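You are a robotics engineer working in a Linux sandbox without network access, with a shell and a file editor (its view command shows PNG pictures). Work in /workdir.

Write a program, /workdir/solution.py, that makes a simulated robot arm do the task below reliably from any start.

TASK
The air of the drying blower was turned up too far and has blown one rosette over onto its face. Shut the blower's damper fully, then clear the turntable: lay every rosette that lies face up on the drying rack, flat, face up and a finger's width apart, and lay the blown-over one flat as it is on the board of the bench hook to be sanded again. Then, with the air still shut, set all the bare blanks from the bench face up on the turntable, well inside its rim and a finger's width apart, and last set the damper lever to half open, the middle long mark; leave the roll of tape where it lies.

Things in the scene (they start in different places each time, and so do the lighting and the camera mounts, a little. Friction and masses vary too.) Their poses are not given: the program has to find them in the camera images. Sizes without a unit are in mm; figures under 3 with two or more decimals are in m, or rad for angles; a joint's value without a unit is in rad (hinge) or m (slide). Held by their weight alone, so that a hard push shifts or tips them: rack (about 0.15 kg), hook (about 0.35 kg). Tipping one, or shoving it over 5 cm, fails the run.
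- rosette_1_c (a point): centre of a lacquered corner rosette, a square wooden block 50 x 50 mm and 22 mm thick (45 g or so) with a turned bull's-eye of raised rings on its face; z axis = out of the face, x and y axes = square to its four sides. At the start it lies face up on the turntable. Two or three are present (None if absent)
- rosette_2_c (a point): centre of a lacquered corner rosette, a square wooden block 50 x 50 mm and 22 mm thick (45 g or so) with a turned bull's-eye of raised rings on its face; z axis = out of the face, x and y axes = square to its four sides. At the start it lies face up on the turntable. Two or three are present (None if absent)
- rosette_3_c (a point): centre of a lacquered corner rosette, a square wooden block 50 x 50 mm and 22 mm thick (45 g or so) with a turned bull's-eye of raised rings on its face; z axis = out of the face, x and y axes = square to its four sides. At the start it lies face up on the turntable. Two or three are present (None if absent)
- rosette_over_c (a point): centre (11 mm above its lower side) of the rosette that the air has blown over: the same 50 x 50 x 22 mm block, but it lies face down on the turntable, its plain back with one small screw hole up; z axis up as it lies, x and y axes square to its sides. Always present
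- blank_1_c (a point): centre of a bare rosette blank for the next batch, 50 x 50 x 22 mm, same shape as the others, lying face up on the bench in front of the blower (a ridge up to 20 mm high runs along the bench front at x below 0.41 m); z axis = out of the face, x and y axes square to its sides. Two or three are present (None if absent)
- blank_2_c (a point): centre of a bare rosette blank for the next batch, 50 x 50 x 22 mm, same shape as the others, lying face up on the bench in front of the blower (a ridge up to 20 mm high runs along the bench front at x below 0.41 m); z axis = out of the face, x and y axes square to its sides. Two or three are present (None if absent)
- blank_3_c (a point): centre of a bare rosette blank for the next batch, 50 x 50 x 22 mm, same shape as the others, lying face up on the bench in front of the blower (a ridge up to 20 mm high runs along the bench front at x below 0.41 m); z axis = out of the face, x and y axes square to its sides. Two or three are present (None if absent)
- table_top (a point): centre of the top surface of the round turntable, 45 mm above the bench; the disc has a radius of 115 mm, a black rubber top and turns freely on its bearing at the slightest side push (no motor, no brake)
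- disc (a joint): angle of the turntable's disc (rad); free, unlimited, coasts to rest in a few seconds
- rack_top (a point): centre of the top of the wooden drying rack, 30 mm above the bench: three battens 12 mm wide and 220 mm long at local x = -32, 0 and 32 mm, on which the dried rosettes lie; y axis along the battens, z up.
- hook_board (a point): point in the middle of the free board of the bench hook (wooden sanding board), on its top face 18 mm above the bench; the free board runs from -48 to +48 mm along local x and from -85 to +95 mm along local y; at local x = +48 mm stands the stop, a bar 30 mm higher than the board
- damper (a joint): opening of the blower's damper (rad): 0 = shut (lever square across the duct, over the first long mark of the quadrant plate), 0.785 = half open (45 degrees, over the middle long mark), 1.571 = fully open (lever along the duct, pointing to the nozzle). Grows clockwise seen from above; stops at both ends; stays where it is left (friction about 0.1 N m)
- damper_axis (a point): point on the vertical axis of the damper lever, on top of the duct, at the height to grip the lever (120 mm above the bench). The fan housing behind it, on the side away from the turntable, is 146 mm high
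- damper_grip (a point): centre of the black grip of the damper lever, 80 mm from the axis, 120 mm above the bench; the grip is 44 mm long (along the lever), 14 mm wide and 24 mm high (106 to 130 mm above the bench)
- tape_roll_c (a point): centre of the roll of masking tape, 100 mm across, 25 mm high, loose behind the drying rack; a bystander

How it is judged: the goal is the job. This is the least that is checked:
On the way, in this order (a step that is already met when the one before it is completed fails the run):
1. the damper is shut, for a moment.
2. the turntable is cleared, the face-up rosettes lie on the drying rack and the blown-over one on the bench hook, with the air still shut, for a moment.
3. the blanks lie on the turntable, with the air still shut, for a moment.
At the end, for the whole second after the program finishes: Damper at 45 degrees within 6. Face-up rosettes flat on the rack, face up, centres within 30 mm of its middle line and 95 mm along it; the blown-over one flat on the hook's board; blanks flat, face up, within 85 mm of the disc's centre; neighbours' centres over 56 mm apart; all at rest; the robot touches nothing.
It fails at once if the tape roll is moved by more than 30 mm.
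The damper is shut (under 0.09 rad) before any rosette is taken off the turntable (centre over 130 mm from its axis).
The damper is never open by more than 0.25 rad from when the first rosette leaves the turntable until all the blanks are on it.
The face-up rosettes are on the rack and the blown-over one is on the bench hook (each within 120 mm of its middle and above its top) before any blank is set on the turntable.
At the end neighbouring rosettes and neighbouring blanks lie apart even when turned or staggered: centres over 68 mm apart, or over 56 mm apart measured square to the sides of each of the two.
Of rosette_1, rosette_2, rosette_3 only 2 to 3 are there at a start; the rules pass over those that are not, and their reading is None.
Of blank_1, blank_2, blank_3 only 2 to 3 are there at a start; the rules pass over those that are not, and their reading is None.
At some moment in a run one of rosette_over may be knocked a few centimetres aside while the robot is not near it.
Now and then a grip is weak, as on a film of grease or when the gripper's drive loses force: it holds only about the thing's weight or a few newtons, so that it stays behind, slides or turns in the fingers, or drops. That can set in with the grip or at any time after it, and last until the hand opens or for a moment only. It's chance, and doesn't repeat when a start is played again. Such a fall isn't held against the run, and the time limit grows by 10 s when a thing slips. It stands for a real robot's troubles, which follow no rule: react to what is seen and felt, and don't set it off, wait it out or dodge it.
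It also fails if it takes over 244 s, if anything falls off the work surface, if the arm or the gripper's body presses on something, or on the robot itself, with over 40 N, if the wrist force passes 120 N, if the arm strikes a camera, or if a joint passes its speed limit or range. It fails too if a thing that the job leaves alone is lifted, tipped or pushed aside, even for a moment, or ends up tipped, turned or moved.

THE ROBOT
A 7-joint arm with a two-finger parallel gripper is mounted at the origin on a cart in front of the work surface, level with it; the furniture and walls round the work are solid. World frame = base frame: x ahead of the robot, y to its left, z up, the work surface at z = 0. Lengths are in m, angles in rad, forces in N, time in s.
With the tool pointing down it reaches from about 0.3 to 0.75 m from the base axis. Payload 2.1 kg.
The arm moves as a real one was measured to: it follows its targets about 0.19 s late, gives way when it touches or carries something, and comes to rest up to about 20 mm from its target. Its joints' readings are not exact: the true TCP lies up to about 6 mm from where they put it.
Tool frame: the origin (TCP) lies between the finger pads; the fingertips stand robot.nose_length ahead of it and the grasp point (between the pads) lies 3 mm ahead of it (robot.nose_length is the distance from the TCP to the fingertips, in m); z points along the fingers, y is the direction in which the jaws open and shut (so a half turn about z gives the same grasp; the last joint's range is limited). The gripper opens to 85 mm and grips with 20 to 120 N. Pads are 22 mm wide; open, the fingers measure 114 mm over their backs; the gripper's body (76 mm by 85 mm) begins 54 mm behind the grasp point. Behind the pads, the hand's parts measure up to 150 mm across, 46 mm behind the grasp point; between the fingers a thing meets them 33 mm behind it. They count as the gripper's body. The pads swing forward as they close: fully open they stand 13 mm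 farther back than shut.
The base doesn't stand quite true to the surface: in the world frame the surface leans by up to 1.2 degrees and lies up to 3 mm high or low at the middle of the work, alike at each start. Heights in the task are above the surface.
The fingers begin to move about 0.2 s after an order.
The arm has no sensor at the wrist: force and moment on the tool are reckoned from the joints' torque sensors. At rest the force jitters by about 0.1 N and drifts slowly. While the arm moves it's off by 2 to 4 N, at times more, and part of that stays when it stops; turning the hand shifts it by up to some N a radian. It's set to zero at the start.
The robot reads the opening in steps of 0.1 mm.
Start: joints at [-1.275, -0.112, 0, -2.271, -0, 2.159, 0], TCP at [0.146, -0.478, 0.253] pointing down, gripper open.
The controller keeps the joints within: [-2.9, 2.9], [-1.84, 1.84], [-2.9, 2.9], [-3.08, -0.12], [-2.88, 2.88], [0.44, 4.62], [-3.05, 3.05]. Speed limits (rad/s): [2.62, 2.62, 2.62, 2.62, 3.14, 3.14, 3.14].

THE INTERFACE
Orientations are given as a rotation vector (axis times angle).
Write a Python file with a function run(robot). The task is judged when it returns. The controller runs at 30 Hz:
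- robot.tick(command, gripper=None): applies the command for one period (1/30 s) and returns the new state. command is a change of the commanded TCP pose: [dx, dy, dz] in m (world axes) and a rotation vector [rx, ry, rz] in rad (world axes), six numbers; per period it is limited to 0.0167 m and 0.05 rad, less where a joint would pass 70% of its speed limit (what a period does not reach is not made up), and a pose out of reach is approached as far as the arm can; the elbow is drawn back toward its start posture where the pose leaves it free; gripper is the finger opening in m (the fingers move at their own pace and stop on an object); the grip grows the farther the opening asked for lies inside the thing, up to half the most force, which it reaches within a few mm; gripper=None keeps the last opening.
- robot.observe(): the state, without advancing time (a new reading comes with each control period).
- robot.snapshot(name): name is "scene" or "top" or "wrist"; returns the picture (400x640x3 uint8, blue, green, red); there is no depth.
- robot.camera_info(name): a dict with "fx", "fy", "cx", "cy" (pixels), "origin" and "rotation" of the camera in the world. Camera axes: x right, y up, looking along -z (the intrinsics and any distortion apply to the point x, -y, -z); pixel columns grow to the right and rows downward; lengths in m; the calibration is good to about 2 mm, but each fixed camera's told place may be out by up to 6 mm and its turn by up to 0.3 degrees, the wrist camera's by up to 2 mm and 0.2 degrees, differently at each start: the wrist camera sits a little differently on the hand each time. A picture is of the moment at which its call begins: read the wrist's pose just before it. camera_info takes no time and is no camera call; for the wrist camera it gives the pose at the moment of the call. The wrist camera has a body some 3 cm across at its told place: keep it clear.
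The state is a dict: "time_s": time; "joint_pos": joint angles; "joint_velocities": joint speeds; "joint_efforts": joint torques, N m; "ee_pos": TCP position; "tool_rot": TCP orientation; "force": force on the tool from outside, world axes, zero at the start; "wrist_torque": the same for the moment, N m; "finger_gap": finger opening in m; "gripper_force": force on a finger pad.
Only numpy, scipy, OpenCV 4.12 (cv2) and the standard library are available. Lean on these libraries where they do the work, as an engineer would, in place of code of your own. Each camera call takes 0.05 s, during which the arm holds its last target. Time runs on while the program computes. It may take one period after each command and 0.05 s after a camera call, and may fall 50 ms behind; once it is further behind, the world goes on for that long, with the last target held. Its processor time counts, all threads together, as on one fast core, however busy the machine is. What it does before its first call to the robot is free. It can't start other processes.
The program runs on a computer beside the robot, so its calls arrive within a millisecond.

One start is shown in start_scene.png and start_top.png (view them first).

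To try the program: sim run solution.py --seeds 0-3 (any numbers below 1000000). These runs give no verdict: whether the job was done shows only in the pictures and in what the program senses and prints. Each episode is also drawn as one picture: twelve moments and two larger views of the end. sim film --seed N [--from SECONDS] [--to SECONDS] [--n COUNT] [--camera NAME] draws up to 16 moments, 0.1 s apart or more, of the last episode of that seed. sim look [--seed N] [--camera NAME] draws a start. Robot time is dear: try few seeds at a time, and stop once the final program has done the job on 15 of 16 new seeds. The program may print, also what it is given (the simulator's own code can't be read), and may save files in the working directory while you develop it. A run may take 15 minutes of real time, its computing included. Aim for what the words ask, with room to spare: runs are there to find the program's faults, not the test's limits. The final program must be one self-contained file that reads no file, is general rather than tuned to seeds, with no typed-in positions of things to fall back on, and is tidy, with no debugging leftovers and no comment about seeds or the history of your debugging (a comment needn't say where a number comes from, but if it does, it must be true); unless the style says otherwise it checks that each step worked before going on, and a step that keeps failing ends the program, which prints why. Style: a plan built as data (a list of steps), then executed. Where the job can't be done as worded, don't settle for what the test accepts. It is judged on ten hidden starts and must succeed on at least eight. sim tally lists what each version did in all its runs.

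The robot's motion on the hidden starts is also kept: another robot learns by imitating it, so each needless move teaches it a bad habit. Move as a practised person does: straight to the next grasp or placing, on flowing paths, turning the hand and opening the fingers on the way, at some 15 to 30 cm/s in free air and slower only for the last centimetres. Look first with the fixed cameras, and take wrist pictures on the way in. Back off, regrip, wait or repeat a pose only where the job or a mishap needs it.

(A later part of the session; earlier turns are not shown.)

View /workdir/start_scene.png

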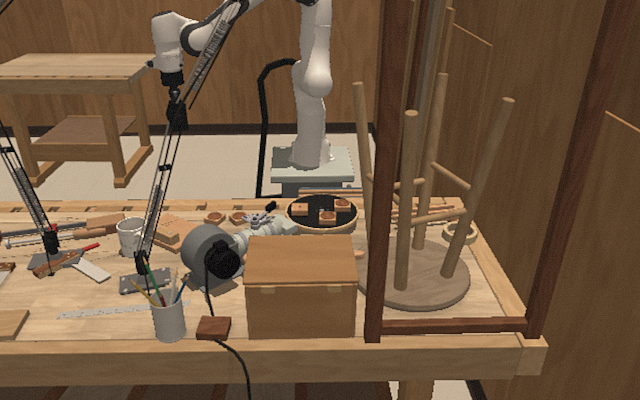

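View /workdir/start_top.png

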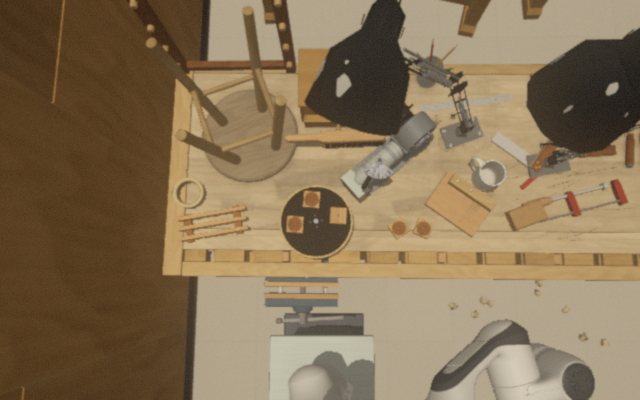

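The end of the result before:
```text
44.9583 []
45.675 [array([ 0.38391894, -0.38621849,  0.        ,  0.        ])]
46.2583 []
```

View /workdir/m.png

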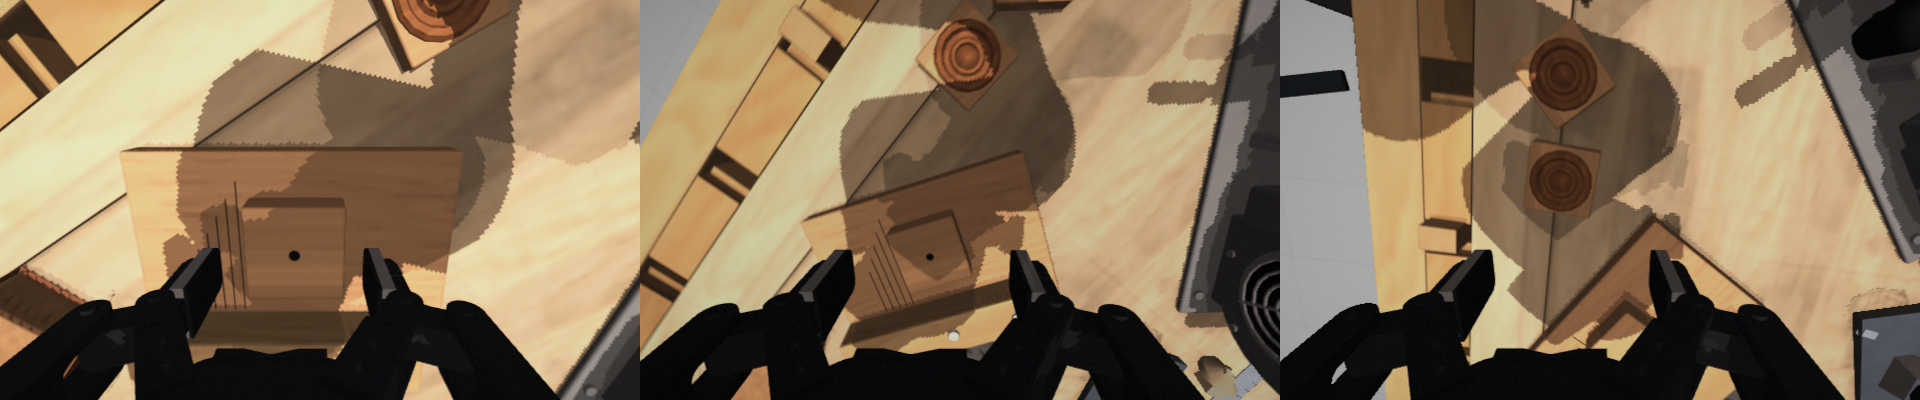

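```bash
cd /workdir && cat solution.py | sed -n 1,600p
```

```bash
cd /workdir && cat solution.py | sed -n 600,1200p
```

```text
"""Shut the blower's damper, clear the turntable, load the blanks, set the damper half open.

The top camera gives the layout, from which the plan is built as a list of steps. Wrist pictures
taken on the way in correct each grasp and placing, and one taken on the way out checks it.
Lengths are in m and angles in rad. A pose is (x, y, z, yaw) with z above the bench.
"""
from collections import deque
from dataclasses import dataclass
from itertools import chain, product
from typing import Callable, NamedTuple

import cv2
import numpy as np
from scipy import ndimage, optimize
from scipy.spatial.transform import Rotation

cv2.setNumThreads(1)

# The things.
BLOCK_HALF, BLOCK_HIGH, BODY_HIGH, RING_RADIUS = 0.025, 0.022, 0.017, 0.0224
DISC_RADIUS, RUBBER_RADIUS, DISC_TOP = 0.115, 0.107, 0.045
RACK_TOP, HOOK_TOP = 0.030, 0.018
GRIP_RADIUS, GRIP_MIDDLE, GRIP_TOP, QUADRANT_TOP = 0.080, 0.118, 0.130, 0.101
SHUT, HALF_OPEN = 0.0, np.pi / 4
RIDGE_X, REACH, EASY_REACH = 0.41, 0.76, 0.69

# The motion.
PERIOD = 1 / 30
SPEED, TURN_SPEED, ACCELERATION, TOUCH_SPEED = 0.29, 1.2, 1.3, 0.03
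HOLD_HEIGHT = 0.026  # TCP above the underside of a block that it grips
HOVER = 0.080  # TCP above its grasp when it takes the last picture
LEVER_HEIGHT = 0.131  # TCP above the bench when it grips the lever
WIDE, BLOCK_SQUEEZE, BLOCK_RELEASE, LEVER_OPEN, LEVER_SQUEEZE = 0.085, 0.040, 0.070, 0.044, 0.008
MOST_TRIM = np.array([0.012, 0.012, 0.012, 0.1])
FREE, LEVEL, HELD = np.ones(4), np.array([1, 1, 0, 0]), np.zeros(4)  # in which directions to trim
TRIES = 6


class Mishap(Exception):
    """Something did not go as planned; the step may be tried again."""


# ---------------------------------------------------------------- geometry

def unit(angle):
    return np.stack([np.cos(angle), np.sin(angle)], -1)


def wrap(angle, period=2 * np.pi):
    return (angle + period / 2) % period - period / 2


def turned(xy, angle):
    c, s = np.cos(angle), np.sin(angle)
    return np.asarray(xy) @ np.array([[c, s], [-s, c]])


def to_world(pose, xy):
    return turned(xy, pose[3]) + pose[:2]


def to_local(pose, xy):
    return turned(np.asarray(xy) - pose[:2], -pose[3])


def distance(a, b):
    return float(np.hypot(a[0] - b[0], a[1] - b[1]))


def clip_length(vector, limit):
    return vector * min(1.0, limit / max(np.linalg.norm(vector), 1e-9))


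def bearing(xy):
    return float(np.arctan2(xy[1], xy[0]))


def in_box(xy, x0, x1, y0, y1):
    return (xy[..., 0] > x0) & (xy[..., 0] < x1) & (xy[..., 1] > y0) & (xy[..., 1] < y1)


def grid(centre, half, step):
    """A table of points round a centre: rows run along x, columns along y."""
    nx, ny = np.int32(np.round(np.broadcast_to(half, 2) / step))
    return np.float32(np.moveaxis(np.mgrid[-nx:nx + 1, -ny:ny + 1], 0, -1) * step + np.asarray(centre)[:2])


def frame(position, rotation_vector):
    matrix = np.eye(4)
    matrix[:3, :3], matrix[:3, 3] = Rotation.from_rotvec(rotation_vector).as_matrix(), position
    return matrix


# ---------------------------------------------------------------- calibration

# The arm's links (a, d, alpha), and two corrections fitted to wrist pictures of the bench:
# the offsets of the joints' readings, and the height and lean of the bench in the base frame.
LINKS = [(0, 0.333, 0), (0, 0, -np.pi / 2), (0, 0.316, np.pi / 2), (0.0825, 0, np.pi / 2),
         (-0.0825, 0.384, -np.pi / 2), (0, 0, np.pi / 2), (0.088, 0, np.pi / 2)]
JOINT_OFFSETS = np.radians([-0.34, -0.18, -0.13, -0.29, 1.42, -0.23, 0.36])
BASE_TO_BENCH = np.linalg.inv(frame((0, 0, -0.0064), (0.0155, -0.0199, 0)))


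def wrist_frame(joints):
    matrix = np.eye(4)
    for (a, d, alpha), angle in zip(LINKS, joints):
        c, s, ca, sa = np.cos(angle), np.sin(angle), np.cos(alpha), np.sin(alpha)
        matrix = matrix @ [[c, -s, 0, a], [s * ca, c * ca, -sa, -d * sa], [s * sa, c * sa, ca, d * ca], [0, 0, 0, 1]]
    return matrix


def hand_correction(joints):
    """Takes a frame on the hand, as the robot tells it, to its true place over the bench."""
    return BASE_TO_BENCH @ wrist_frame(joints + JOINT_OFFSETS) @ np.linalg.inv(wrist_frame(joints))


# ---------------------------------------------------------------- pictures

class View:
    """A calibrated picture. Its colour ratios `warm` and `red` are nearly blind to shadows."""

    LOG = np.log(np.arange(256, dtype=np.float32) + 6)

    def __init__(self, info, image, correction=BASE_TO_BENCH):
        camera = correction @ frame(info["origin"], info["rotation"])
        self.info, self.origin, self.axes = info, camera[:3, 3], camera[:3, :3]
        blue, green, red = cv2.split(cv2.LUT(cv2.GaussianBlur(image, (3, 3), 0.7), self.LOG))
        self.light, self.warm, self.red = green, green - blue, red - green
        self.wood = self.warm + 0.3 * np.clip(green, 3.7, 4.5)  # tells wood from black rubber
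        self.clear = np.ones(green.shape, np.float32)

    def mask_hand(self, gap, holding):
        """Mark the part of a wrist picture that the gripper and what it holds fill."""
        inner = 1060 * gap - 8
        side = [(inner, 345), (inner, 236), (inner + 36, 236), (inner + 95, 292), (350, 312), (350, 400)]
        if holding:
            side[:1] = [(0, 200), (inner + 20, 200)]
        polygon = [(294 + u, v) for u, v in side] + [(294 - u, v) for u, v in side[::-1]]
        cv2.fillPoly(self.clear, [np.int32(polygon)], 0)

    def pixels(self, xy, z):
        xy, axes, origin = np.float32(xy), np.float32(self.axes), np.float32(self.origin)
        x, y, z = xy[..., 0] - origin[0], xy[..., 1] - origin[1], np.float32(z) - origin[2]
        right, up, back = (x * axes[0, k] + y * axes[1, k] + z * axes[2, k] for k in range(3))
        back = np.minimum(back, -1e-3)
        return (np.float32(self.info["cx"] - self.info["fx"] * right / back),
                np.float32(self.info["cy"] + self.info["fy"] * up / back))

    def sample(self, channel, xy, z):
        """The channel's values at a table of world points, and which of them are in clear view."""
        u, v = self.pixels(xy, z)
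        return (cv2.remap(channel, u, v, cv2.INTER_LINEAR, borderMode=cv2.BORDER_REPLICATE),
                cv2.remap(self.clear, u, v, cv2.INTER_NEAREST) > 0)

    def along_ray(self, xy, z, new_z):
        """Where the line of sight through (xy, z) passes the height new_z."""
        return self.origin[:2] + (xy - self.origin[:2]) * (self.origin[2] - new_z) / (self.origin[2] - z)


def round_kernel(size):
    return cv2.getStructuringElement(cv2.MORPH_ELLIPSE, (size, size))


def contrast(inside, around):
    """Weights that give the mean over a region less the mean over what surrounds it."""
    around = around & ~inside
    return inside / inside.sum() - around / around.sum()


def match(plan, points, pattern, size, angles):
    """(score, xy, angle) of a pattern of weights in a plan view, for each angle, the best first."""
    local = grid((0, 0), size, points[1, 0, 0] - points[0, 0, 0])
    matches = []
    for angle in angles:
        weights = np.float32(pattern(turned(local, -angle)))
        scores = cv2.filter2D(np.float32(plan), -1, weights, borderType=cv2.BORDER_CONSTANT)
        _, score, _, (column, row) = cv2.minMaxLoc(scores)
        matches.append((score, np.float64(points[row, column]), angle))
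    return sorted(matches, key=lambda entry: -entry[0])


def line_edge(start, end, count):
    """Samples (x, y, nx, ny) of an edge that has the outside on its right."""
    along = np.subtract(end, start)
    xy = start + along * np.linspace(0.1, 0.9, count)[:, None]
    return np.c_[xy, np.tile(along[::-1] * (1, -1) / np.hypot(*along), (count, 1))]


def circle_edge(radius, count):
    outward = unit(np.linspace(0, 2 * np.pi, count, endpoint=False))
    return np.c_[outward * radius, outward]


def box_edge(x0, x1, y0, y1, counts):
    corners = [(x0, y0), (x1, y0), (x1, y1), (x0, y1), (x0, y0)]
    return np.vstack([line_edge(corners[k], corners[k + 1], counts[k]) for k in range(4)])


def outline(view, edge, pose, depth):
    """A top edge as the camera sees it: where a side faces the camera, its foot is the outline."""
    xy, normal = to_world(pose, edge[:, :2]), turned(edge[:, 2:], pose[3])
    facing = np.sum((view.origin[:2] - xy) * normal, 1) > 0
    return xy, pose[2] - depth * facing, normal


def fit_edge(view, channel, edge, pose, reaches, free, depth=0.0):
    """Move a pose's `free` coordinates until its edge lies where the channel drops outward.

    Returns the pose and the share of the edge that was found there.
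    """
    pose, free = np.array(pose, float), list(free)
    pixel = np.linalg.norm(view.origin - pose[:3]) / view.info["fx"]
    for reach in reaches:
        xy, z, normal = outline(view, edge, pose, depth)
        count = np.ceil(2 * reach / pixel) + 3
        steps = np.arange(-count, count + 1) * pixel / 2
        values, clear = view.sample(channel, xy[:, None] + steps[:, None] * normal[:, None], z[:, None])
        drop = values[:, :-4] - values[:, 4:]
        peak = drop[:, 1:-1].argmax(1) + 1
        before, top, after = (drop[np.arange(len(xy)), peak + k] for k in (-1, 0, 1))
        between = np.clip((after - before) / np.maximum(4 * top - 2 * before - 2 * after, 1e-6), -0.5, 0.5)
        usable = clear.all(1) & (top > 0.03)
        if usable.sum() < 8:
            return pose, 0.0
        lever, ray = xy - pose[:2], (xy - view.origin[:2]) / (view.origin[2] - z)[:, None]
        slope = np.c_[normal, np.sum(ray * normal, 1), lever[:, 0] * normal[:, 1] - lever[:, 1] * normal[:, 0]]
        slope, offset = slope[usable][:, free], (steps[peak + 2] + between * pixel / 2)[usable]
        weight = np.ones(len(offset))
        for scale in np.geomspace(max(reach, pixel), 0.6 * pixel, 6):
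            change = np.linalg.lstsq(slope * weight[:, None], offset * weight, rcond=1e-3)[0]
            miss = offset - slope @ change
            weight = 1 / np.sqrt(1 + (miss / scale) ** 2)
        pose[free] += change
    return pose, np.sum(np.abs(miss) < max(0.8 * pixel, 0.001)) / len(edge)


# ---------------------------------------------------------------- finding the fixtures

XY, XYZ, XY_YAW, YAW = (0, 1), (0, 1, 2), (0, 1, 3), (3,)
DISC_EDGE = circle_edge(RUBBER_RADIUS, 90)
RING_EDGE = circle_edge(RING_RADIUS, 48)
BLOCK_EDGE = box_edge(-BLOCK_HALF, BLOCK_HALF, -BLOCK_HALF, BLOCK_HALF, (12, 12, 12, 12))
RACK_EDGE = np.vstack([box_edge(x - 0.006, x + 0.006, -0.11, 0.11, (4, 16, 4, 16)) for x in (-0.032, 0, 0.032)])
HOOK_EDGE = box_edge(-0.048, 0.048, -0.085, 0.095, (12, 0, 12, 20))
GRIP_EDGE = box_edge(0.062, 0.098, -0.007, 0.007, (14, 0, 14, 0))
BENCH = ((0.60, 0.0), (0.24, 0.64))  # centre and half size of the area searched


def fit_disc(view, pose):
    return fit_edge(view, -view.wood, DISC_EDGE, pose, (0.014, 0.006, 0.003), XY)


def fit_rack(view, pose):
    return fit_edge(view, view.warm, RACK_EDGE, pose, (0.010, 0.005, 0.003), XY_YAW, 0.008)


def fit_hook(view, pose):
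    return fit_edge(view, view.warm, HOOK_EDGE, pose, (0.012, 0.006, 0.003), XY_YAW, HOOK_TOP)


def bench_plan(view, z, step, reach):
    """How much warmer in colour than the bare bench each place within reach is, from -1 to 1."""
    points = grid(*BENCH, step)
    warm, _ = view.sample(view.warm, points, z)
    within = (points[..., 0] > RIDGE_X) & (np.linalg.norm(points, axis=-1) < reach)
    return np.clip((warm - np.median(warm[within])) / 0.13, -1, 1) * within, points


def sure_of(name, pose, found):
    if found < 0.4:
        raise Mishap(f"the top camera does not show the {name}")
    return pose


def find_disc(view):
    def rim(xy):
        radius = np.linalg.norm(xy, axis=-1)
        return -contrast((radius > 0.092) & (radius < 0.105), (radius > 0.109) & (radius < 0.123))

    points = grid(*BENCH, 0.004)
    light, _ = view.sample(view.light, points, DISC_TOP)
    _, xy, _ = match(light - light.mean(), points, rim, 0.125, [0.0])[0]
    # Blur makes the black disc look small; leaving its height free absorbs that.
    pose = sure_of("turntable", *fit_edge(view, -view.wood, DISC_EDGE, (*xy, DISC_TOP, 0), (0.01, 0.005), XYZ))
    return np.array([*view.along_ray(pose[:2], pose[2], DISC_TOP), DISC_TOP, 0])


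def find_rack(view):
    def slats(xy):
        x, y = np.abs(xy[..., 0]), np.abs(xy[..., 1])
        battens = ((x < 0.006) | (np.abs(x - 0.032) < 0.006)) & (y < 0.11)
        cross_pieces = (x < 0.038) & (np.abs(y - 0.08) < 0.01)
        return contrast(battens | cross_pieces, (x < 0.038) & (y < 0.125))

    points = grid(*BENCH, 0.004)
    warm, _ = view.sample(view.warm, points, RACK_TOP)
    strips = np.minimum(cv2.morphologyEx(warm, cv2.MORPH_TOPHAT, round_kernel(9)), 0.2)
    _, xy, yaw = match(strips, points, slats, 0.13, np.radians(np.arange(-88, 90, 4)))[0]
    return sure_of("rack", *fit_rack(view, (*xy, RACK_TOP, yaw)))


def find_hook(view):
    def board(xy):
        return contrast(in_box(xy, -0.048, 0.08, -0.085, 0.095), in_box(xy, -0.068, 0.1, -0.105, 0.115))

    plan, points = bench_plan(view, HOOK_TOP, 0.006, REACH + 0.1)
    matches = match(np.maximum(plan, 0), points, board, 0.16, np.radians(np.arange(-90, 90, 6)))
    fits = [fit_hook(view, (*xy, HOOK_TOP, yaw)) for _, xy, yaw in matches[:8]]
    return sure_of("bench hook", *max(fits, key=lambda fit: fit[1]))


def find_quadrant(view, disc):
    """The quadrant's rough pose (on the lever's axis, x toward 'shut'), from the grey blower."""
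    def blower(xy):
        return -contrast(in_box(xy, -0.044, 0.056, -0.1205, 0.13), in_box(xy, -0.064, 0.076, -0.1405, 0.13))

    plan, points = bench_plan(view, 0.04, 0.004, REACH + 0.15)
    plan = np.minimum(plan, 0) * (np.linalg.norm(points - disc[:2], axis=-1) > DISC_RADIUS)
    _, xy, _ = match(plan, points, blower, 0.165, np.radians(np.arange(0, 360, 12)))[0]
    aimed = bearing(disc[:2] - xy) + np.pi / 2
    score, xy, yaw = match(plan, points, blower, 0.165, aimed + np.radians(np.arange(-30, 31, 2)))[0]
    return sure_of("blower", np.array([*xy, QUADRANT_TOP, yaw]), score)


def fit_quadrant(view, pose):
    """The quadrant's pose from its black marks in a wrist picture, or None."""
    marks = np.vstack([np.arange(0.0415 if k % 3 == 0 else 0.0475, 0.053, 0.002)[:, None] * unit(-k * np.pi / 12)
                       for k in range(7)])
    middle = marks.mean(0)
    thin_and_dark = np.minimum(cv2.morphologyEx(view.light, cv2.MORPH_BLACKHAT, np.ones((7, 7))), 1)
    best = np.array([*to_world(pose, middle), pose[3]])
    for half, step, turn, blur in [(0.018, 0.001, 0.08, 1.2), (0.002, 0.0004, 0.03, 0.7)]:
        channel = cv2.GaussianBlur(thin_and_dark, (0, 0), blur) * view.clear
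        places, yaws = grid(best, half, step).reshape(-1, 1, 2), best[2] + np.linspace(-turn, turn, 5)
        scores = np.array([view.sample(channel, places + np.float32(turned(marks - middle, yaw)), pose[2])[0].mean(1)
                           for yaw in yaws])
        which, where = np.unravel_index(scores.argmax(), scores.shape)
        best = np.array([*places[where, 0], yaws[which]])
    return np.array([*(best[:2] - turned(middle, best[2])), pose[2], best[2]]) if scores.max() > 0.28 else None


def find_grip(view, quadrant):
    """The damper's rough opening: where about the axis the picture is darker than to either side."""
    angles = np.radians(np.arange(-25, 116))
    points = quadrant[:2] + np.linspace(0.070, 0.094, 9)[:, None, None] * unit(quadrant[3] - angles)
    light, clear = view.sample(view.light, points, GRIP_MIDDLE)
    light = ndimage.uniform_filter1d(light.mean(0), 5)
    beside = np.minimum(light[:-26], light[26:])
    darkness = beside - 2 * light[13:-13]
    return angles[13 + np.where(clear.mean(0)[13:-13] > 0.7, darkness, -np.inf).argmax()]


def fit_grip(view, quadrant):
    """The damper's opening from the outline of its black grip in a wrist picture, or None."""
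    # The grip is rounded above and below; its flat sides run 5 mm up and down from its middle.
    lever = (*quadrant[:2], GRIP_MIDDLE + 0.005, quadrant[3] - find_grip(view, quadrant))
    lever, found = fit_edge(view, -view.light, GRIP_EDGE, lever, (0.005, 0.003), YAW, 0.010)
    return quadrant[3] - lever[3] if found > 0.5 else None


# ---------------------------------------------------------------- finding the blocks

@dataclass(eq=False)
class Block:
    pose: np.ndarray  # of the middle of its underside
    face_up: bool
    seen: bool = True  # in the latest picture
    leaning: bool = False  # then its yaw points down its slope
    lost: bool = False  # its pose is only a guess
    dropped: bool = False  # it may have fallen anywhere near, and any way up


def block_yaw(view, xy, top, on_rubber):
    """The yaw of the square whose top face is centred on (xy, top)."""
    channel = view.wood if on_rubber else view.warm
    yaws = np.radians(np.arange(0, 90, 3))
    edges = [outline(view, BLOCK_EDGE, np.array([*xy, top, yaw]), BODY_HIGH) for yaw in yaws]
    points, heights, normals = (np.array(part) for part in zip(*edges))

    def step_across(values, z):
        (inner, _), (outer, clear) = (view.sample(values, points + k * normals, z) for k in (-0.002, 0.002))
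        return (inner - outer) * clear

    colour = np.clip(step_across(channel, heights), -0.1, 0.3 if on_rubber else 0.1)
    shading = np.minimum(np.abs(step_across(view.light, top)), 0.15)
    yaw = yaws[np.sum(colour + 0.3 * shading, 1).argmax()]
    fitted, found = fit_edge(view, channel, BLOCK_EDGE, (*xy, top, yaw), (0.002,), YAW, BODY_HIGH)
    return fitted[3] if found > 0.5 else yaw


def lies_at(view, spot, z, face_height, support):
    """The height of the support under a face that shows at `spot` of a plan view made at height z."""
    return next((base for base in (DISC_TOP, RACK_TOP, HOOK_TOP)
                 if support(view.along_ray(spot, z, base + face_height)) == base), 0.0)


def leaning_block(view, xy, top, redness, support):
    """A face-up block that leans on something, from the ellipse of its bull's-eye, or None."""
    points = grid(xy, 0.04, 0.001)
    red, clear = view.sample(view.red, points, top)
    labels, _ = ndimage.label(cv2.morphologyEx(np.uint8(red > redness - 0.07), cv2.MORPH_OPEN, round_kernel(7)))
    eye = ndimage.binary_fill_holes(labels == labels[40, 40])
    if not labels[40, 40] or not clear[eye].all():
        return None
    rays = np.c_[points[eye], np.full(eye.sum(), top)] - view.origin
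    rays /= np.linalg.norm(rays, axis=1)[:, None]
    variances, axes = np.linalg.eigh(np.cov(rays.T))
    minor, major = 2 * np.sqrt(variances[1:])
    sight = rays.mean(0) / np.linalg.norm(rays.mean(0))
    centre = view.origin + sight * RING_RADIUS / major
    squat = minor / major
    if abs(centre[2] - 0.035) > 0.035 or not 0.2 < squat < 0.98:
        return None
    # Two tilts give the same ellipse; a leaning block faces away from what props it up.
    normals = [side * np.sqrt(1 - squat ** 2) * axes[:, 1] - squat * sight for side in (-1, 1)]
    normal = max(normals, key=lambda n: support(centre[:2] - 0.04 * unit(bearing(n))) + 0.01 * n[2])
    base = support(centre[:2] + 0.025 * unit(bearing(normal)))
    return Block(np.array([*(centre[:2] - 0.006 * normal[:2]), base, bearing(normal)]), True, leaning=True)


def find_face_up(view, centre, half, support, dropped=False):
    """Blocks that show their red-brown bull's-eye. support(xy) is the height that a thing lies at.

    If one has been dropped, it is also looked for leaning on something or lying on another.
    """
    points, z = grid(centre, half, 0.003), support(centre) + BODY_HIGH
    red, clear = view.sample(view.red, points, z)
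    broad = cv2.morphologyEx(cv2.blur(red, (2, 2)) * clear, cv2.MORPH_OPEN, round_kernel(5 if dropped else 9))
    lumps = cv2.morphologyEx(broad, cv2.MORPH_TOPHAT, round_kernel(23))
    labels, count = ndimage.label(lumps > np.maximum(0.09, 0.75 * cv2.dilate(lumps, round_kernel(11))))
    blocks = []
    for label in range(1, count + 1):
        spot = points[labels == label].mean(0)
        base = lies_at(view, spot, z, BODY_HIGH, support)
        top = base + BODY_HIGH
        xy = view.along_ray(spot, z, top)
        redness = np.median(view.sample(view.red, grid(xy, 0.009, 0.003), top)[0])
        only_eye = np.maximum(view.red, redness - 0.13)  # flattens the block's own outline
        ring, found = fit_edge(view, only_eye, RING_EDGE, (*xy, top, 0), (0.006, 0.003), XYZ)
        size = (view.origin[2] - top) / (view.origin[2] - ring[2])
        if found < 0.55 or not 0.75 < size < 1.25:
            if dropped and redness > np.median(red) + 0.15:
                blocks.append(leaning_block(view, xy, top, redness, support))
            continue
        if dropped and ring[2] > top + 0.013:
            base, top = base + BLOCK_HIGH, top + BLOCK_HIGH
        xy = view.along_ray(ring[:2], ring[2], top)
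        yaw = block_yaw(view, xy, top, base == DISC_TOP)
        diagonals = unit(yaw + np.pi / 4 + np.pi / 2 * np.arange(4))
        corners, _ = view.sample(view.red, xy + 0.028 * diagonals[None], top)
        if np.sort(redness - corners[0])[1] > 0.08:
            blocks.append(Block(np.array([*xy, base, yaw]), True))
    return [block for block in blocks if block is not None]


def find_face_down(view, centre, half, support):
    """The block that shows the screw hole in its back, a black dot on wood, in a wrist picture."""
    points, z = grid(centre, half, 0.001), support(centre) + BLOCK_HIGH
    (light, clear), (warm, _) = (view.sample(channel, points, z) for channel in (view.light, view.warm))
    light, warm = cv2.blur(light, (3, 3)), cv2.blur(warm, (3, 3))
    near, wide = (cv2.circle(np.zeros((2 * r + 1,) * 2, np.uint8), (r, r), r, 1) for r in (6, 14))
    dark = cv2.erode(light, near) - light
    grey = cv2.erode(warm, near) - warm
    wood = (cv2.erode(warm, wide, borderValue=0) > 0.08) & (cv2.erode(np.uint8(clear), near) > 0)
    strength = (dark + 2 * grey) * (wood & (dark > 0.12) & (grey > -0.05))
    spot = points.reshape(-1, 2)[strength.argmax()]
    if strength.max() < 0.38:
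        return []
    spot = points[(strength > 0.6 * strength.max()) & (np.linalg.norm(points - spot, axis=-1) < 0.005)].mean(0)
    base = lies_at(view, spot, z, BLOCK_HIGH, support)
    xy = view.along_ray(spot, z, base + BLOCK_HIGH)
    return [Block(np.array([*xy, base, block_yaw(view, xy, base + BLOCK_HIGH, base == DISC_TOP)]), False)]


def find_blown_over(view, disc, others):
    """The plain block on the turntable in the top picture, which is too coarse to show the hole."""
    points = grid(disc, DISC_RADIUS, 0.002)
    light, _ = view.sample(view.light, points, DISC_TOP + BLOCK_HIGH)
    on_disc = np.linalg.norm(points - disc[:2], axis=-1) < RUBBER_RADIUS - 0.005
    for block in others:
        on_disc &= np.linalg.norm(points - block.pose[:2], axis=-1) > 0.030
    rubber = np.median(light[on_disc])
    broad = cv2.morphologyEx(np.where(on_disc, light, rubber), cv2.MORPH_OPEN, round_kernel(11))
    labels, _ = ndimage.label(broad > max((rubber + broad.max()) / 2, rubber + 0.3))
    areas = np.bincount(labels.ravel(), minlength=2)[1:] * 0.002 ** 2
    largest = sure_of("blown-over rosette", labels == areas.argmax() + 1, areas.max() / (2 * BLOCK_HALF) ** 2)
    xy = points[largest].mean(0)
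    return Block(np.array([*xy, DISC_TOP, block_yaw(view, xy, DISC_TOP + BLOCK_HIGH, True)]), False)


def find_hole_on_hook(view, empty_view, hook):
    """Where over the hook's board the top picture shows a dark dot that the empty hook did not, or None."""
    points = to_world(hook, grid((-0.005, 0.005), (0.036, 0.078), 0.0015))

    def light(offset):
        now, before = (v.sample(v.light, points + offset, HOOK_TOP + BLOCK_HIGH)[0] for v in (view, empty_view))
        return np.array([now, now - before])

    dot = np.min(np.min([light(0.008 * unit(k * np.pi / 6)) for k in range(12)], 0) - light(0), 0)
    return points.reshape(-1, 2)[dot.argmax()] if dot.max() > 0.04 else None


# ---------------------------------------------------------------- the scene

class Solid(NamedTuple):
    """An upright obstacle: a box about `centre` in the frame `pose`, grown by `radius`."""
    pose: np.ndarray
    centre: tuple
    half: tuple
    top: float
    radius: float = 0.0

    def gap(self, xy):
        outside = np.abs(to_local(self.pose, xy) - self.centre) - self.half
        return np.linalg.norm(np.maximum(outside, 0), axis=-1) + np.minimum(outside.max(-1), 0) - self.radius


def room_for_hand(solids, grasp, gap):
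    """The least distance from the hand, open by `gap` at a grasp, to any of the solids."""
    parts = [(0.011, gap / 2, gap / 2 + 0.015, -0.022), (0.016, gap / 2, gap / 2 + 0.022, 0.012),
             (0.020, 0.03, 0.075, 0.030)]  # half width, inner and outer reach, underside above the TCP
    room = [np.inf]
    for width, inner, outer, height in parts:
        corners = [(x, side * y) for x in (-width, 0, width) for y in (inner, outer) for side in (-1, 1)]
        points = to_world(grasp, corners)
        room += [solid.gap(points).min() for solid in solids if solid.top > grasp[2] + height]
    return min(room)


class Scene:
    """Where everything is, kept up to date from the pictures."""

    def __init__(self, view):
        self.disc, self.rack, self.hook = find_disc(view), find_rack(view), find_hook(view)
        self.first_view, self.first_hook = view, self.hook.copy()
        self.quadrant = find_quadrant(view, self.disc)
        self.opening = find_grip(view, self.quadrant)
        face_up = [block for block in find_face_up(view, *BENCH, self.support) if self.in_work_area(block.pose)]
        self.rosettes = [block for block in face_up if block.pose[2] == DISC_TOP]
        self.blanks = [block for block in face_up if block.pose[2] == 0]
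        if not (2 <= len(self.rosettes) <= 3 and 2 <= len(self.blanks) <= 3):
            raise Mishap(f"{len(self.rosettes)} face-up rosettes and {len(self.blanks)} blanks are seen")
        self.blown_over = find_blown_over(view, self.disc, self.rosettes)
        self.blocks = [*self.rosettes, self.blown_over, *self.blanks]
        self.aligned = False  # whether the layout has been shifted to agree with the wrist camera

    def support(self, xy):
        """The height of what a block centred here would lie on."""
        if distance(xy, self.disc) < DISC_RADIUS:
            return DISC_TOP
        if in_box(to_local(self.rack, xy[:2]), -0.04, 0.04, -0.11, 0.11):
            return RACK_TOP
        return HOOK_TOP if in_box(to_local(self.hook, xy[:2]), -0.048, 0.08, -0.085, 0.095) else 0.0

    def in_work_area(self, pose):
        return (pose[0] > RIDGE_X or pose[2] >= RACK_TOP) and distance(pose, (0, 0)) < REACH

    def solids(self, but=None):
        lever = self.quadrant - (0, 0, 0, self.opening)
        return [Solid(np.zeros(4), (RIDGE_X - 0.05, 0), (0.05, 1), 0.020),
                Solid(self.disc, (0, 0), (0, 0), DISC_TOP, DISC_RADIUS),
                Solid(self.rack, (0, 0), (0.045, 0.11), RACK_TOP),
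                Solid(self.hook, (0.016, 0.005), (0.064, 0.09), HOOK_TOP),
                Solid(self.hook, (0.064, 0.005), (0.016, 0.09), HOOK_TOP + 0.03),
                Solid(self.quadrant, (0, 0), (0.05, 0.125), 0.085),  # duct and nozzle
                Solid(self.quadrant, (0, 0.16), (0.06, 0.08), 0.146),  # fan housing
                Solid(self.quadrant, (0, 0), (0, 0), QUADRANT_TOP, 0.055),
                Solid(lever, (0.045, 0), (0.057, 0.01), GRIP_TOP),
                *(Solid(block.pose, (0, 0), (BLOCK_HALF, BLOCK_HALF), block.pose[2] + BLOCK_HIGH)
                  for block in self.blocks if block is not but)]

    def update_fixtures(self, view):
        """Refine what a wrist picture shows well; the first fix also shifts the top camera's layout."""
        if distance(view.origin, self.disc) < 0.25:
            disc, found = fit_disc(view, self.disc)
            if found > 0.5:
                if not self.aligned:
                    for pose in (self.rack, self.hook, *(block.pose for block in self.blocks)):
                        pose[:2] += disc[:2] - self.disc[:2]
                self.disc[:], self.aligned = disc, True
        for pose, fit in ((self.rack, fit_rack), (self.hook, fit_hook)):
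            if distance(view.origin, pose) < 0.22:
                fitted, found = fit(view, pose)
                if found > 0.55:
                    pose[:] = fitted

    def update_blocks(self, view, centre, half, held=None):
        """Pair the blocks seen round a centre with the known ones, nearest to nearest."""
        known = [block for block in self.blocks if block is not held]
        found = find_face_up(view, centre, half, self.support, any(block.dropped for block in known))
        if self.blown_over is not held and distance(self.blown_over.pose, centre) < half + 0.05:
            found += find_face_down(view, centre, half, self.support)
        for block in known:
            block.seen = False
        cost = np.ones((len(found), len(known)))
        for column, old in enumerate(known):
            # A block whose place is out of sight is not taken to have moved far.
            _, in_sight = view.sample(view.light, grid(old.pose, 0.015, 0.015), old.pose[2] + BLOCK_HIGH)
            farthest = 0.2 if old.lost or in_sight.all() else 0.03
            for row, new in enumerate(found):
```

```text
            for row, new in enumerate(found):
                alike = new.face_up == old.face_up and (old.dropped or not new.leaning)
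                if alike and self.in_work_area(new.pose) and distance(new.pose, old.pose) < farthest:
                    cost[row, column] = distance(new.pose, old.pose)
        for row, column in zip(*optimize.linear_sum_assignment(np.minimum(cost, 0.2))):
            if cost[row, column] < 0.2:
                old, new = known[column], found[row]
                old.pose, old.leaning, old.seen, old.lost = new.pose, new.leaning, True, False

    def update_hook_from_top(self, view):
        """Follow the blown-over rosette, which may get knocked after it has been laid down."""
        hook, found = fit_hook(view, self.first_hook)
        if found < 0.4:  # the arm hides it
            return
        hole = find_hole_on_hook(view, self.first_view, hook)
        if hole is not None:
            self.blown_over.pose[:2] = to_world(self.hook, to_local(hook, hole))
        self.blown_over.lost = hole is None

    def update_damper(self, view):
        """Whether a wrist picture shows the quadrant and the grip well enough to read the damper."""
        quadrant = fit_quadrant(view, self.quadrant)
        opening = None if quadrant is None else fit_grip(view, quadrant)
        if opening is not None:
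            self.quadrant, self.opening = quadrant, opening
        return opening is not None

    def lever_grasp(self, opening):
        """The hand's pose on the lever's grip, its camera looking in toward the quadrant."""
        along = self.quadrant[3] - opening
        return np.array([*(self.quadrant[:2] + GRIP_RADIUS * unit(along)), LEVER_HEIGHT, wrap(along + np.pi)])

    def block_grasp(self, block, yaw_now, yaw_next):
        """The hand's pose and opening for a block: room for the fingers first, then the least turning."""
        solids = [solid for solid in self.solids(but=block) if solid.gap(block.pose[:2]) < 0.09]
        ahead = bearing(block.pose)
        if block.leaning:  # only its two upright sides can be gripped
            yaws = [ahead + wrap(block.pose[3] - ahead, np.pi)]
        else:
            turns = wrap(block.pose[3] - ahead, np.pi / 2) + np.pi / 2 * np.array([-1, 0, 1])
            yaws = ahead + turns[np.abs(turns) < 2.1]
        choices = []
        for yaw, gap, off_centre in product(yaws, (0.076, 0.066), (0, -0.009, 0.009)):
            grasp = np.array([*(block.pose[:2] + off_centre * unit(yaw)), block.pose[2] + HOLD_HEIGHT, yaw])
            room = min(room_for_hand(solids, grasp, gap), 0.008)
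            turning = abs(yaw - yaw_now) + 0.7 * abs(yaw_next - yaw)
            choices.append((turning - 250 * room - 60 * gap + 140 * abs(off_centre), grasp, gap))
        return min(choices, key=lambda choice: choice[0])[1:]

    def heights_needed(self, path, but):
        """The lowest safe height of the TCP at each point of a level path."""
        needed = np.zeros(len(path))
        for solid in self.solids(but):
            above = np.interp(solid.gap(path), (0.055, 0.075, 0.10, 0.11), (0.05, 0.02, 0.0, -1))
            needed = np.maximum(needed, solid.top + above)
        return needed


# ---------------------------------------------------------------- places to lay blocks

class Place(NamedTuple):
    """Where to lay a block: pose(scene, block), how far its yaw may differ from that, and its bounds."""
    name: str
    height: float
    pose: Callable
    within_bounds: Callable
    yaw_play: float = 0.0

    def holds(self, scene, block):
        return not (block.lost or block.dropped) and block.pose[2] == self.height and self.within_bounds(scene, block)


def rack_place(along):
    """Square to the rack and bridging two battens, gripped across them."""
    def pose(scene, _):
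        xy = to_world(scene.rack, (-0.014, along))
        return np.array([*xy, RACK_TOP, bearing(xy) + wrap(scene.rack[3] + np.pi / 2 - bearing(xy), np.pi)])

    def within_bounds(scene, block):
        return in_box(to_local(scene.rack, block.pose[:2]), -0.026, 0.0, along - 0.009, along + 0.009)

    return Place("the rack", RACK_TOP, pose, within_bounds)


def hook_place():
    """In the middle of the free board, the jaws opening along the stop."""
    def pose(scene, _):
        return np.array([*to_world(scene.hook, (0, 0.005)), HOOK_TOP, scene.hook[3]])

    def within_bounds(scene, block):
        return in_box(to_local(scene.hook, block.pose[:2]), -0.021, 0.025, -0.055, 0.065)

    return Place("the bench hook", HOOK_TOP, pose, within_bounds)


def former_place(start):
    """Back where the block was picked up."""
    return Place("the bench", start[2], lambda *_: start.copy(), lambda *_: True)


def disc_place(count, radius=0.056):
    """On a ring about the hub, evenly spaced from the blanks there now, however the disc has turned."""
    def others(scene, block):
        return [other.pose[:2] for other in scene.blanks if other is not block and other.pose[2] == DISC_TOP]

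    def pose(scene, block):
        ring = scene.disc[:2] + radius * unit(np.radians(np.arange(0, 360, 3)))
        room = np.full(len(ring), 2 * radius * np.sin(np.pi / count))
        for xy in others(scene, block):
            room = np.minimum(room, np.linalg.norm(ring - xy, axis=1))
        from_blower = np.linalg.norm(ring - scene.quadrant[:2], axis=1)
        return np.array([*ring[np.argmax(room + 0.05 * from_blower)], DISC_TOP, 0.0])

    def within_bounds(scene, block):
        return (distance(block.pose, scene.disc) < 0.072
                and all(distance(block.pose, xy) > 0.078 for xy in others(scene, block)))

    return Place("the turntable", DISC_TOP, pose, within_bounds, yaw_play=0.7)


# ---------------------------------------------------------------- moving the arm

class Stroke(NamedTuple):
    """A smooth displacement, shift(s) for s from 0 to 1. Strokes overlap and add up."""
    shift: Callable
    start: float
    duration: float

    def at(self, time):
        s = min(max((time - self.start) / self.duration, 0.0), 1.0)
        return self.shift(s * s * (3 - 2 * s))


def stroke_time(length, turn=0.0):
    return max(1.5 * length / SPEED, np.sqrt(6 * length / ACCELERATION),
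               1.5 * abs(turn) / TURN_SPEED, np.sqrt(abs(turn)), 0.2)


class Arm:
    """Keeps the hand pointing down and leads it along the sum of its strokes."""

    def __init__(self, robot):
        self.robot = robot
        self.clock, self.free, self.opening, self.holding = 0.0, FREE, WIDE, False
        self.forces = deque([0.0] * 20, maxlen=20)
        self.start_from(robot.observe())

    def start_from(self, state):
        """Take the pose at which the arm rests as its target."""
        self.read(state)
        self.sent = frame(state["ee_pos"], state["tool_rot"])
        self.base, self.strokes = self.pose.copy(), []
        self.past = deque([self.pose] * 8, maxlen=8)  # the targets that the arm is catching up with
        self.drift, self.trim = np.zeros(4), np.zeros(4)

    def read(self, state):
        self.state, self.gap = state, state["finger_gap"]
        self.correction = hand_correction(state["joint_pos"])
        hand = self.correction @ frame(state["ee_pos"], state["tool_rot"])
        self.pose = np.array([*hand[:3, 3], bearing(hand[:2, 0])])

    def target(self, time):
        return self.base + sum(stroke.at(time) for stroke in self.strokes)

    @property
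    def goal(self):
        return self.target(np.inf)

    @property
    def time_left(self):
        return max([0.0] + [stroke.start + stroke.duration - self.clock for stroke in self.strokes])

    def follow(self, shift, duration, delay=0.0):
        self.strokes.append(Stroke(shift, self.clock + delay, duration))

    def cross(self, pose, least=0.0):
        """Start a level stroke to the pose's place and yaw; returns how long it takes."""
        change = (pose - self.goal) * (1, 1, 0, 1)
        duration = max(stroke_time(np.hypot(*change[:2]), change[3]), least)
        self.follow(lambda s: s * change, duration)
        return duration

    def climb(self, z, delay=0.0, least=0.0):
        """Start a stroke up or down to a height; returns how long it takes."""
        change = np.array([0, 0, z - self.goal[2], 0])
        duration = max(stroke_time(abs(change[2])), least)
        self.follow(lambda s: s * change, duration, delay)
        return duration

    def halt(self, z=None):
        self.base, self.strokes = self.target(self.clock), []
        if z is not None:
            self.base[2] = z

    def trimmed(self, target):
        """The target, plus what takes out sag and friction in the directions that are free and nearly still."""
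        vx, vy, vz, spin = np.abs(target - self.past[0]) / (7 * PERIOD)
        speed = np.array([np.hypot(vx, vy), np.hypot(vx, vy), vz, 0.1 * spin])
        error = (self.past[0] - self.pose) / (1 + (speed / 0.05) ** 2)
        self.drift += self.free * PERIOD * (2.5 * error - 8 * speed * self.drift)
        self.drift = np.clip(self.drift, -MOST_TRIM, MOST_TRIM)
        self.trim += self.free * 0.4 * (self.drift + 0.6 * error - self.trim)
        # The joints lag unequally, which draws the hand toward the base as it sinks.
        sinking = np.clip((self.past[-2][2] - target[2]) / PERIOD, -0.2, 0.2)
        return target + self.trim + (*(0.045 * sinking * unit(bearing(target))), 0, 0)

    def send(self, pose):
        hand = frame(pose[:3], (*(np.pi * unit(pose[3] / 2)), 0))
        wanted = np.linalg.solve(self.correction, hand)
        move = clip_length(wanted[:3, 3] - self.sent[:3, 3], 0.015)
        turn = clip_length(Rotation.from_matrix(wanted[:3, :3] @ self.sent[:3, :3].T).as_rotvec(), 0.048)
        self.sent[:3, 3] += move
        self.sent[:3, :3] = Rotation.from_rotvec(turn).as_matrix() @ self.sent[:3, :3]
        self.read(self.robot.tick(np.r_[move, turn], self.opening))
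        self.forces.append(self.state["force"][2])

    def regain_path(self):
        """The controller drops what it cannot reach in time: stop, and go on from where the hand is."""
        goal = self.goal
        for _ in range(15):
            state = self.robot.tick(np.zeros(6))
        self.start_from(state)
        self.climb(goal[2], least=self.cross(goal))

    def tick(self):
        self.clock += PERIOD
        self.past.append(self.target(self.clock))
        self.base = self.base + sum(s.at(np.inf) for s in self.strokes if s.start + s.duration <= self.clock)
        self.strokes = [s for s in self.strokes if s.start + s.duration > self.clock]
        self.send(self.trimmed(self.past[-1]))
        if np.linalg.norm((np.array(self.past) - self.pose) * (1, 1, 1, 0.1), axis=1).min() > 0.04:
            self.regain_path()
        if self.holding and self.gap < 0.045:
            raise Mishap("the block slipped from the fingers")

    def run(self, until=lambda: False, limit=None):
        """Move on until the condition is met (True) or the strokes are over and a time has passed."""
        end = self.clock + (self.time_left + 0.8 if limit is None else limit)
        while not until():
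            if self.clock >= end:
                return False
            self.tick()
        return True

    def within(self, length, turn=np.inf):
        return distance(self.pose, self.goal) < length and abs(self.pose[3] - self.goal[3]) < turn

    def pressing(self, force):
        """Whether the upward force on the hand has just risen by this much."""
        return self.forces[-1] - np.median(self.forces) > force

    def picture(self, name):
        self.read(self.robot.observe())
        info, image = self.robot.camera_info(name), self.robot.snapshot(name)
        if name != "wrist":
            return View(info, image)
        view = View(info, image, self.correction)
        view.mask_hand(self.gap, self.holding)
        return view


# ---------------------------------------------------------------- the steps

class Worker:
    """Carries out the steps. Each ends with the hand rising, so that the next flows on from it."""

    def __init__(self, arm, scene):
        self.arm, self.scene = arm, scene

    def set_off(self, goal, carried=None):
        """Start toward a pose: up over what lies between, across, and down again once past it."""
        arm = self.arm
        shares = np.linspace(0, 1, 30)
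        path = arm.goal[:2] + (goal[:2] - arm.goal[:2]) * (shares ** 2 * (3 - 2 * shares))[:, None]
        needed = self.scene.heights_needed(path, carried)
        start, height = arm.target(arm.clock)[2], max(needed.max(), goal[2])
        if height > arm.goal[2]:
            arm.climb(height)
        clear = min(start + max(0.025, 0.35 * (height - start)), max(needed[:12].max(), start)) - 0.001
        arm.run(lambda: arm.past[-1][2] > clear)
        duration = arm.cross(goal)
        arrival = max(goal[2], needed[-1] + 0.003)
        past_it = duration * np.max(shares[needed > arrival], initial=0.2)
        arm.climb(arrival, past_it, duration - past_it)

    def steer(self, goal):
        """Bend the move under way toward a corrected pose."""
        self.arm.cross(goal, self.arm.time_left)

    def look(self, centre, half=0.13, held=None):
        view = self.arm.picture("wrist")
        self.scene.update_fixtures(view)
        self.scene.update_blocks(view, centre, half, held)

    def take_hold(self, z, opening, width):
        """Come down about a thing and close on it; stop short if the fingers land on something."""
        arm = self.arm
        arm.run(lambda: arm.within(0.028, 0.25))
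        arm.climb(z, least=max(0.75, arm.time_left + 0.35))
        arm.run(lambda: arm.pressing(7) or (arm.time_left == 0 and arm.pose[2] < z + 0.008 and arm.within(0.004)))
        if arm.pose[2] > z + 0.009:
            raise Mishap("the fingers landed on something")
        arm.opening = opening
        arm.run(lambda: arm.gap < width + 0.008, limit=1.0)
        arm.free = HELD
        firm = arm.run(lambda: arm.state["gripper_force"] > 15 and arm.gap < width + 0.004, limit=0.5)
        arm.free = FREE
        if not firm or arm.gap < width - 0.005:
            raise Mishap(f"the fingers closed to {1000 * arm.gap:.0f} mm with {arm.state['gripper_force']:.0f} N")

    def let_go(self, opening, rise):
        """Open the fingers and start upward as soon as they are free."""
        arm = self.arm
        free = min(arm.gap + 0.004, opening - 0.002)
        arm.opening, arm.holding, arm.free = max(opening, arm.opening), False, HELD
        arm.run(lambda: arm.gap > free, limit=1.0)
        arm.free = FREE
        arm.climb(arm.pose[2] + rise)

    def back_off(self):
        """After a mishap: stop, let go and rise clear."""
        arm = self.arm
        arm.halt()
        clear = self.scene.heights_needed(arm.pose[None, :2], None)[0] + 0.02
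        self.let_go(max(arm.gap, BLOCK_RELEASE), max(clear - arm.pose[2], 0.01))

    # The damper.

    def set_damper(self, wanted):
        arm, scene = self.arm, self.scene
        above = np.array([0, 0, 0.07, 0])
        arm.opening = WIDE
        self.set_off(scene.lever_grasp(scene.opening) + above)
        for near in (0.03, 0.01, 0.003):
            arm.run(lambda: arm.within(near))
            if scene.update_damper(arm.picture("wrist")):
                break
        else:
            raise Mishap("the wrist camera does not show the damper's marks and grip")
        grasp = scene.lever_grasp(scene.opening)
        self.steer(grasp)
        arm.opening = LEVER_OPEN
        self.take_hold(grasp[2], LEVER_SQUEEZE, 0.014)

        arm.free = LEVEL
        start, end = scene.opening, wanted if wanted > SHUT else np.radians(-2.5)  # shut leans on the stop
        arm.follow(lambda s: scene.lever_grasp(start + s * (end - start)) - grasp,
                   stroke_time(2 * GRIP_RADIUS * abs(end - start), end - start))
        arm.run(lambda: arm.time_left == 0)
        arm.free = LEVEL if wanted > SHUT else HELD
        arm.run(lambda: arm.within(0.001), limit=0.5 if wanted > SHUT else 0.15)
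        arm.halt()
        scene.opening = wanted
        self.let_go(WIDE, above[2])
        for risen in (0.025, 0.064):
            arm.run(lambda: arm.pose[2] > grasp[2] + risen)
            if scene.update_damper(arm.picture("wrist")):
                break
        else:
            raise Mishap("the wrist camera does not show how the damper stands")
        if abs(scene.opening - wanted) > np.radians(3.5):
            raise Mishap(f"the damper stands at {np.degrees(scene.opening):.0f} degrees")

    # The blocks.

    def move_block(self, block, place, proviso=None):
        """Lay a block in its place. If a proviso fails on the way there, it goes back where it lay."""
        if block.dropped:
            self.search(block)
        if not self.reach_for(block, place):
            return
        start = block.pose
        in_hand = self.pick(block)
        try:
            self.carry(block, place, in_hand)
            put_off = proviso is not None and not proviso(self)
            if put_off:
                place = former_place(start)
                self.carry(block, place, in_hand)
            self.lay(block, place, in_hand)
        except Mishap:
            block.lost = block.dropped = True
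            block.pose = np.array([*self.arm.pose[:2], self.scene.support(self.arm.pose), self.arm.pose[3]])
            raise
        self.check(block, place)
        if put_off:
            raise Mishap("an earlier step has come undone")

    def search(self, block):
        """Look for a dropped block from above where it should be, then from higher up and farther on."""
        arm, scene = self.arm, self.scene
        for height, ahead in ((0.16, 0.0), (0.22, 0.09), (0.22, -0.05)):
            x, y = clip_length(block.pose[:2] + ahead * unit(arm.goal[3]), EASY_REACH)
            y = np.clip(y, *sorted((scene.hook[1], scene.rack[1] + 0.06)))
            self.set_off(np.array([min(x, scene.disc[0] + 0.08), y, height, arm.goal[3]]))
            arm.opening = WIDE
            arm.run(lambda: arm.time_left == 0 and arm.within(0.008))
            self.look(block.pose, height)
            if block.seen:
                return
        raise Mishap("the block is nowhere to be seen lying the right way up")

    def reach_for(self, block, place):
        """Move over a block, steering by pictures until it lies still; False if it is in its place."""
        arm, scene = self.arm, self.scene
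        grasp, gap = scene.block_grasp(block, arm.goal[3], place.pose(scene, block)[3])
        self.set_off(grasp + (0, 0, HOVER, 0))
        arm.opening = gap
        for number, near in enumerate([0.11, 0.032] + [0.006] * 20):
            if number > 2:  # the turntable may still be coasting
                arm.run(limit=0.2)
            arm.run(lambda: arm.within(near, 8 * near + 0.05))
            before = block.pose
            self.look(block.pose)
            if place.holds(scene, block):
                return False
            if block.seen:
                grasp, arm.opening = scene.block_grasp(block, arm.goal[3], arm.goal[3])
                self.steer(grasp)
                if number > 0 and distance(before, block.pose) < (0.006 if number < 3 else 0.002):
                    return True
            elif number > 2:
                break
        block.lost = block.dropped = not block.seen
        raise Mishap("the block does not lie still" if block.seen else "the block is not where it was")

    def pick(self, block):
        """Grip the block below; returns where its underside's middle is from the TCP (ahead, down)."""
        arm = self.arm
        ahead = to_local(arm.goal, block.pose[:2])[0]
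        self.take_hold(block.pose[2] + HOLD_HEIGHT, BLOCK_SQUEEZE, 2 * BLOCK_HALF)
        arm.holding, block.dropped, block.leaning = True, False, False
        return ahead, arm.pose[2] - block.pose[2]

    def aim(self, block, place, in_hand):
        """The hand's pose when the block it holds touches down in its place."""
        pose, (ahead, down) = place.pose(self.scene, block), in_hand
        yaw = pose[3] + np.clip(self.arm.goal[3] - pose[3], -place.yaw_play, place.yaw_play)
        return np.array([*(pose[:2] - ahead * unit(yaw)), pose[2] + down, yaw])

    def carry(self, block, place, in_hand):
        arm = self.arm
        self.set_off(self.aim(block, place, in_hand) + (0, 0, 0.055, 0), block)
        arm.run(lambda: arm.within(0.08))
        self.look(arm.goal, held=block)
        self.steer(self.aim(block, place, in_hand))
        arm.run(lambda: arm.within(0.035, 0.3))

    def lay(self, block, place, in_hand):
        """Sink, the last centimetre slowly, until the block is felt to touch; then let it go."""
        arm, z = self.arm, place.height + in_hand[1]
        duration = arm.climb(z + 0.009, least=max(0.6, arm.time_left + 0.35))
        arm.climb(z - 0.007, 0.7 * duration, 1.5 * 0.016 / TOUCH_SPEED)
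        arm.run(lambda: arm.pressing(2.8 if arm.pose[2] < z + 0.006 else 6), limit=arm.time_left + 0.2)
        arm.halt(arm.pose[2])
        block.pose = np.array([*to_world(arm.pose, (in_hand[0], 0)), place.height, arm.pose[3]])
        self.let_go(BLOCK_RELEASE, HOVER)

    def check(self, block, place):
        arm = self.arm
        for risen in (0.012, 0.07):
            arm.run(lambda: arm.pose[2] > block.pose[2] + HOLD_HEIGHT + risen)
            self.look(block.pose)
            if block.seen:
                break
        block.lost = block.dropped = not block.seen
        if not place.holds(self.scene, block):
            raise Mishap(f"the block does not lie right on {place.name}")

    def inspect_hook(self):
        """Whether the blown-over rosette is still on the hook's board."""
        self.scene.update_hook_from_top(self.arm.picture("top"))
        return not self.scene.blown_over.lost

    def come_to_rest(self):
        self.arm.run(lambda: self.arm.time_left == 0 and abs(self.arm.pose[2] - self.arm.goal[2]) < 0.004)


# ---------------------------------------------------------------- the plan

class Step(NamedTuple):
    name: str
    action: Callable
    arguments: tuple = ()

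    def undone(self, scene):
        """Whether the block that this step laid down has since been seen out of its place."""
        if self.action is not Worker.move_block:
            return False
        block, place = self.arguments[:2]
        return not place.holds(scene, block)


def make_plan(scene):
    rosettes = sorted(scene.rosettes, key=lambda block: distance(block.pose, scene.rack))
    blanks = sorted(scene.blanks, key=lambda block: distance(block.pose, scene.hook))
    slots = sorted(0.076 * (np.arange(len(rosettes)) - (len(rosettes) - 1) / 2),
                   key=lambda along: -distance(to_world(scene.rack, (0, along)), scene.disc))
    inspect = Step("inspect the bench hook", Worker.inspect_hook)
    plan = [Step("shut the damper", Worker.set_damper, (SHUT,))]
    for number, (block, along) in enumerate(zip(rosettes, slots), 1):
        plan += [Step(f"lay rosette {number} on the rack", Worker.move_block, (block, rack_place(along)))]
    plan += [Step("lay the blown-over rosette on the bench hook", Worker.move_block, (scene.blown_over, hook_place()))]
    for number, block in enumerate(blanks, 1):
        proviso = Worker.inspect_hook if number == 1 else None
        place = disc_place(len(blanks))
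        plan += [Step(f"set blank {number} on the turntable", Worker.move_block, (block, place, proviso)), inspect]
    return plan + [Step("set the damper half open", Worker.set_damper, (HALF_OPEN,)),
                   Step("come to rest", Worker.come_to_rest), inspect]


def survey(arm):
    for _ in range(TRIES):
        try:
            return Scene(arm.picture("top"))
        except Mishap as mishap:
            print(f"survey: {mishap}")
    return None


def execute(worker, plan):
    """Do the steps in order, first redoing any that has come undone; returns one that keeps failing."""
    done, tries = 0, [0] * len(plan)
    while True:
        index = next((k for k in range(done) if plan[k].undone(worker.scene)), done)
        if index == len(plan):
            return None
        step = plan[index]
        if tries[index] == TRIES:
            return step
        tries[index] += 1
        try:
            step.action(worker, *step.arguments)
            done, outcome = max(done, index + 1), "done"
        except Mishap as mishap:
            outcome = mishap
            worker.back_off()
        print(f"{worker.arm.state['time_s']:5.1f} s  {step.name}: {outcome}")


def run(robot):
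    arm = Arm(robot)
    scene = survey(arm)
    if scene is None:
        print("Stopped: the layout could not be made out.")
        return
    worker = Worker(arm, scene)
    failed = execute(worker, make_plan(scene))
    worker.come_to_rest()
    print("The job is done." if failed is None else f"Stopped: could not {failed.name} in {TRIES} tries.")
```

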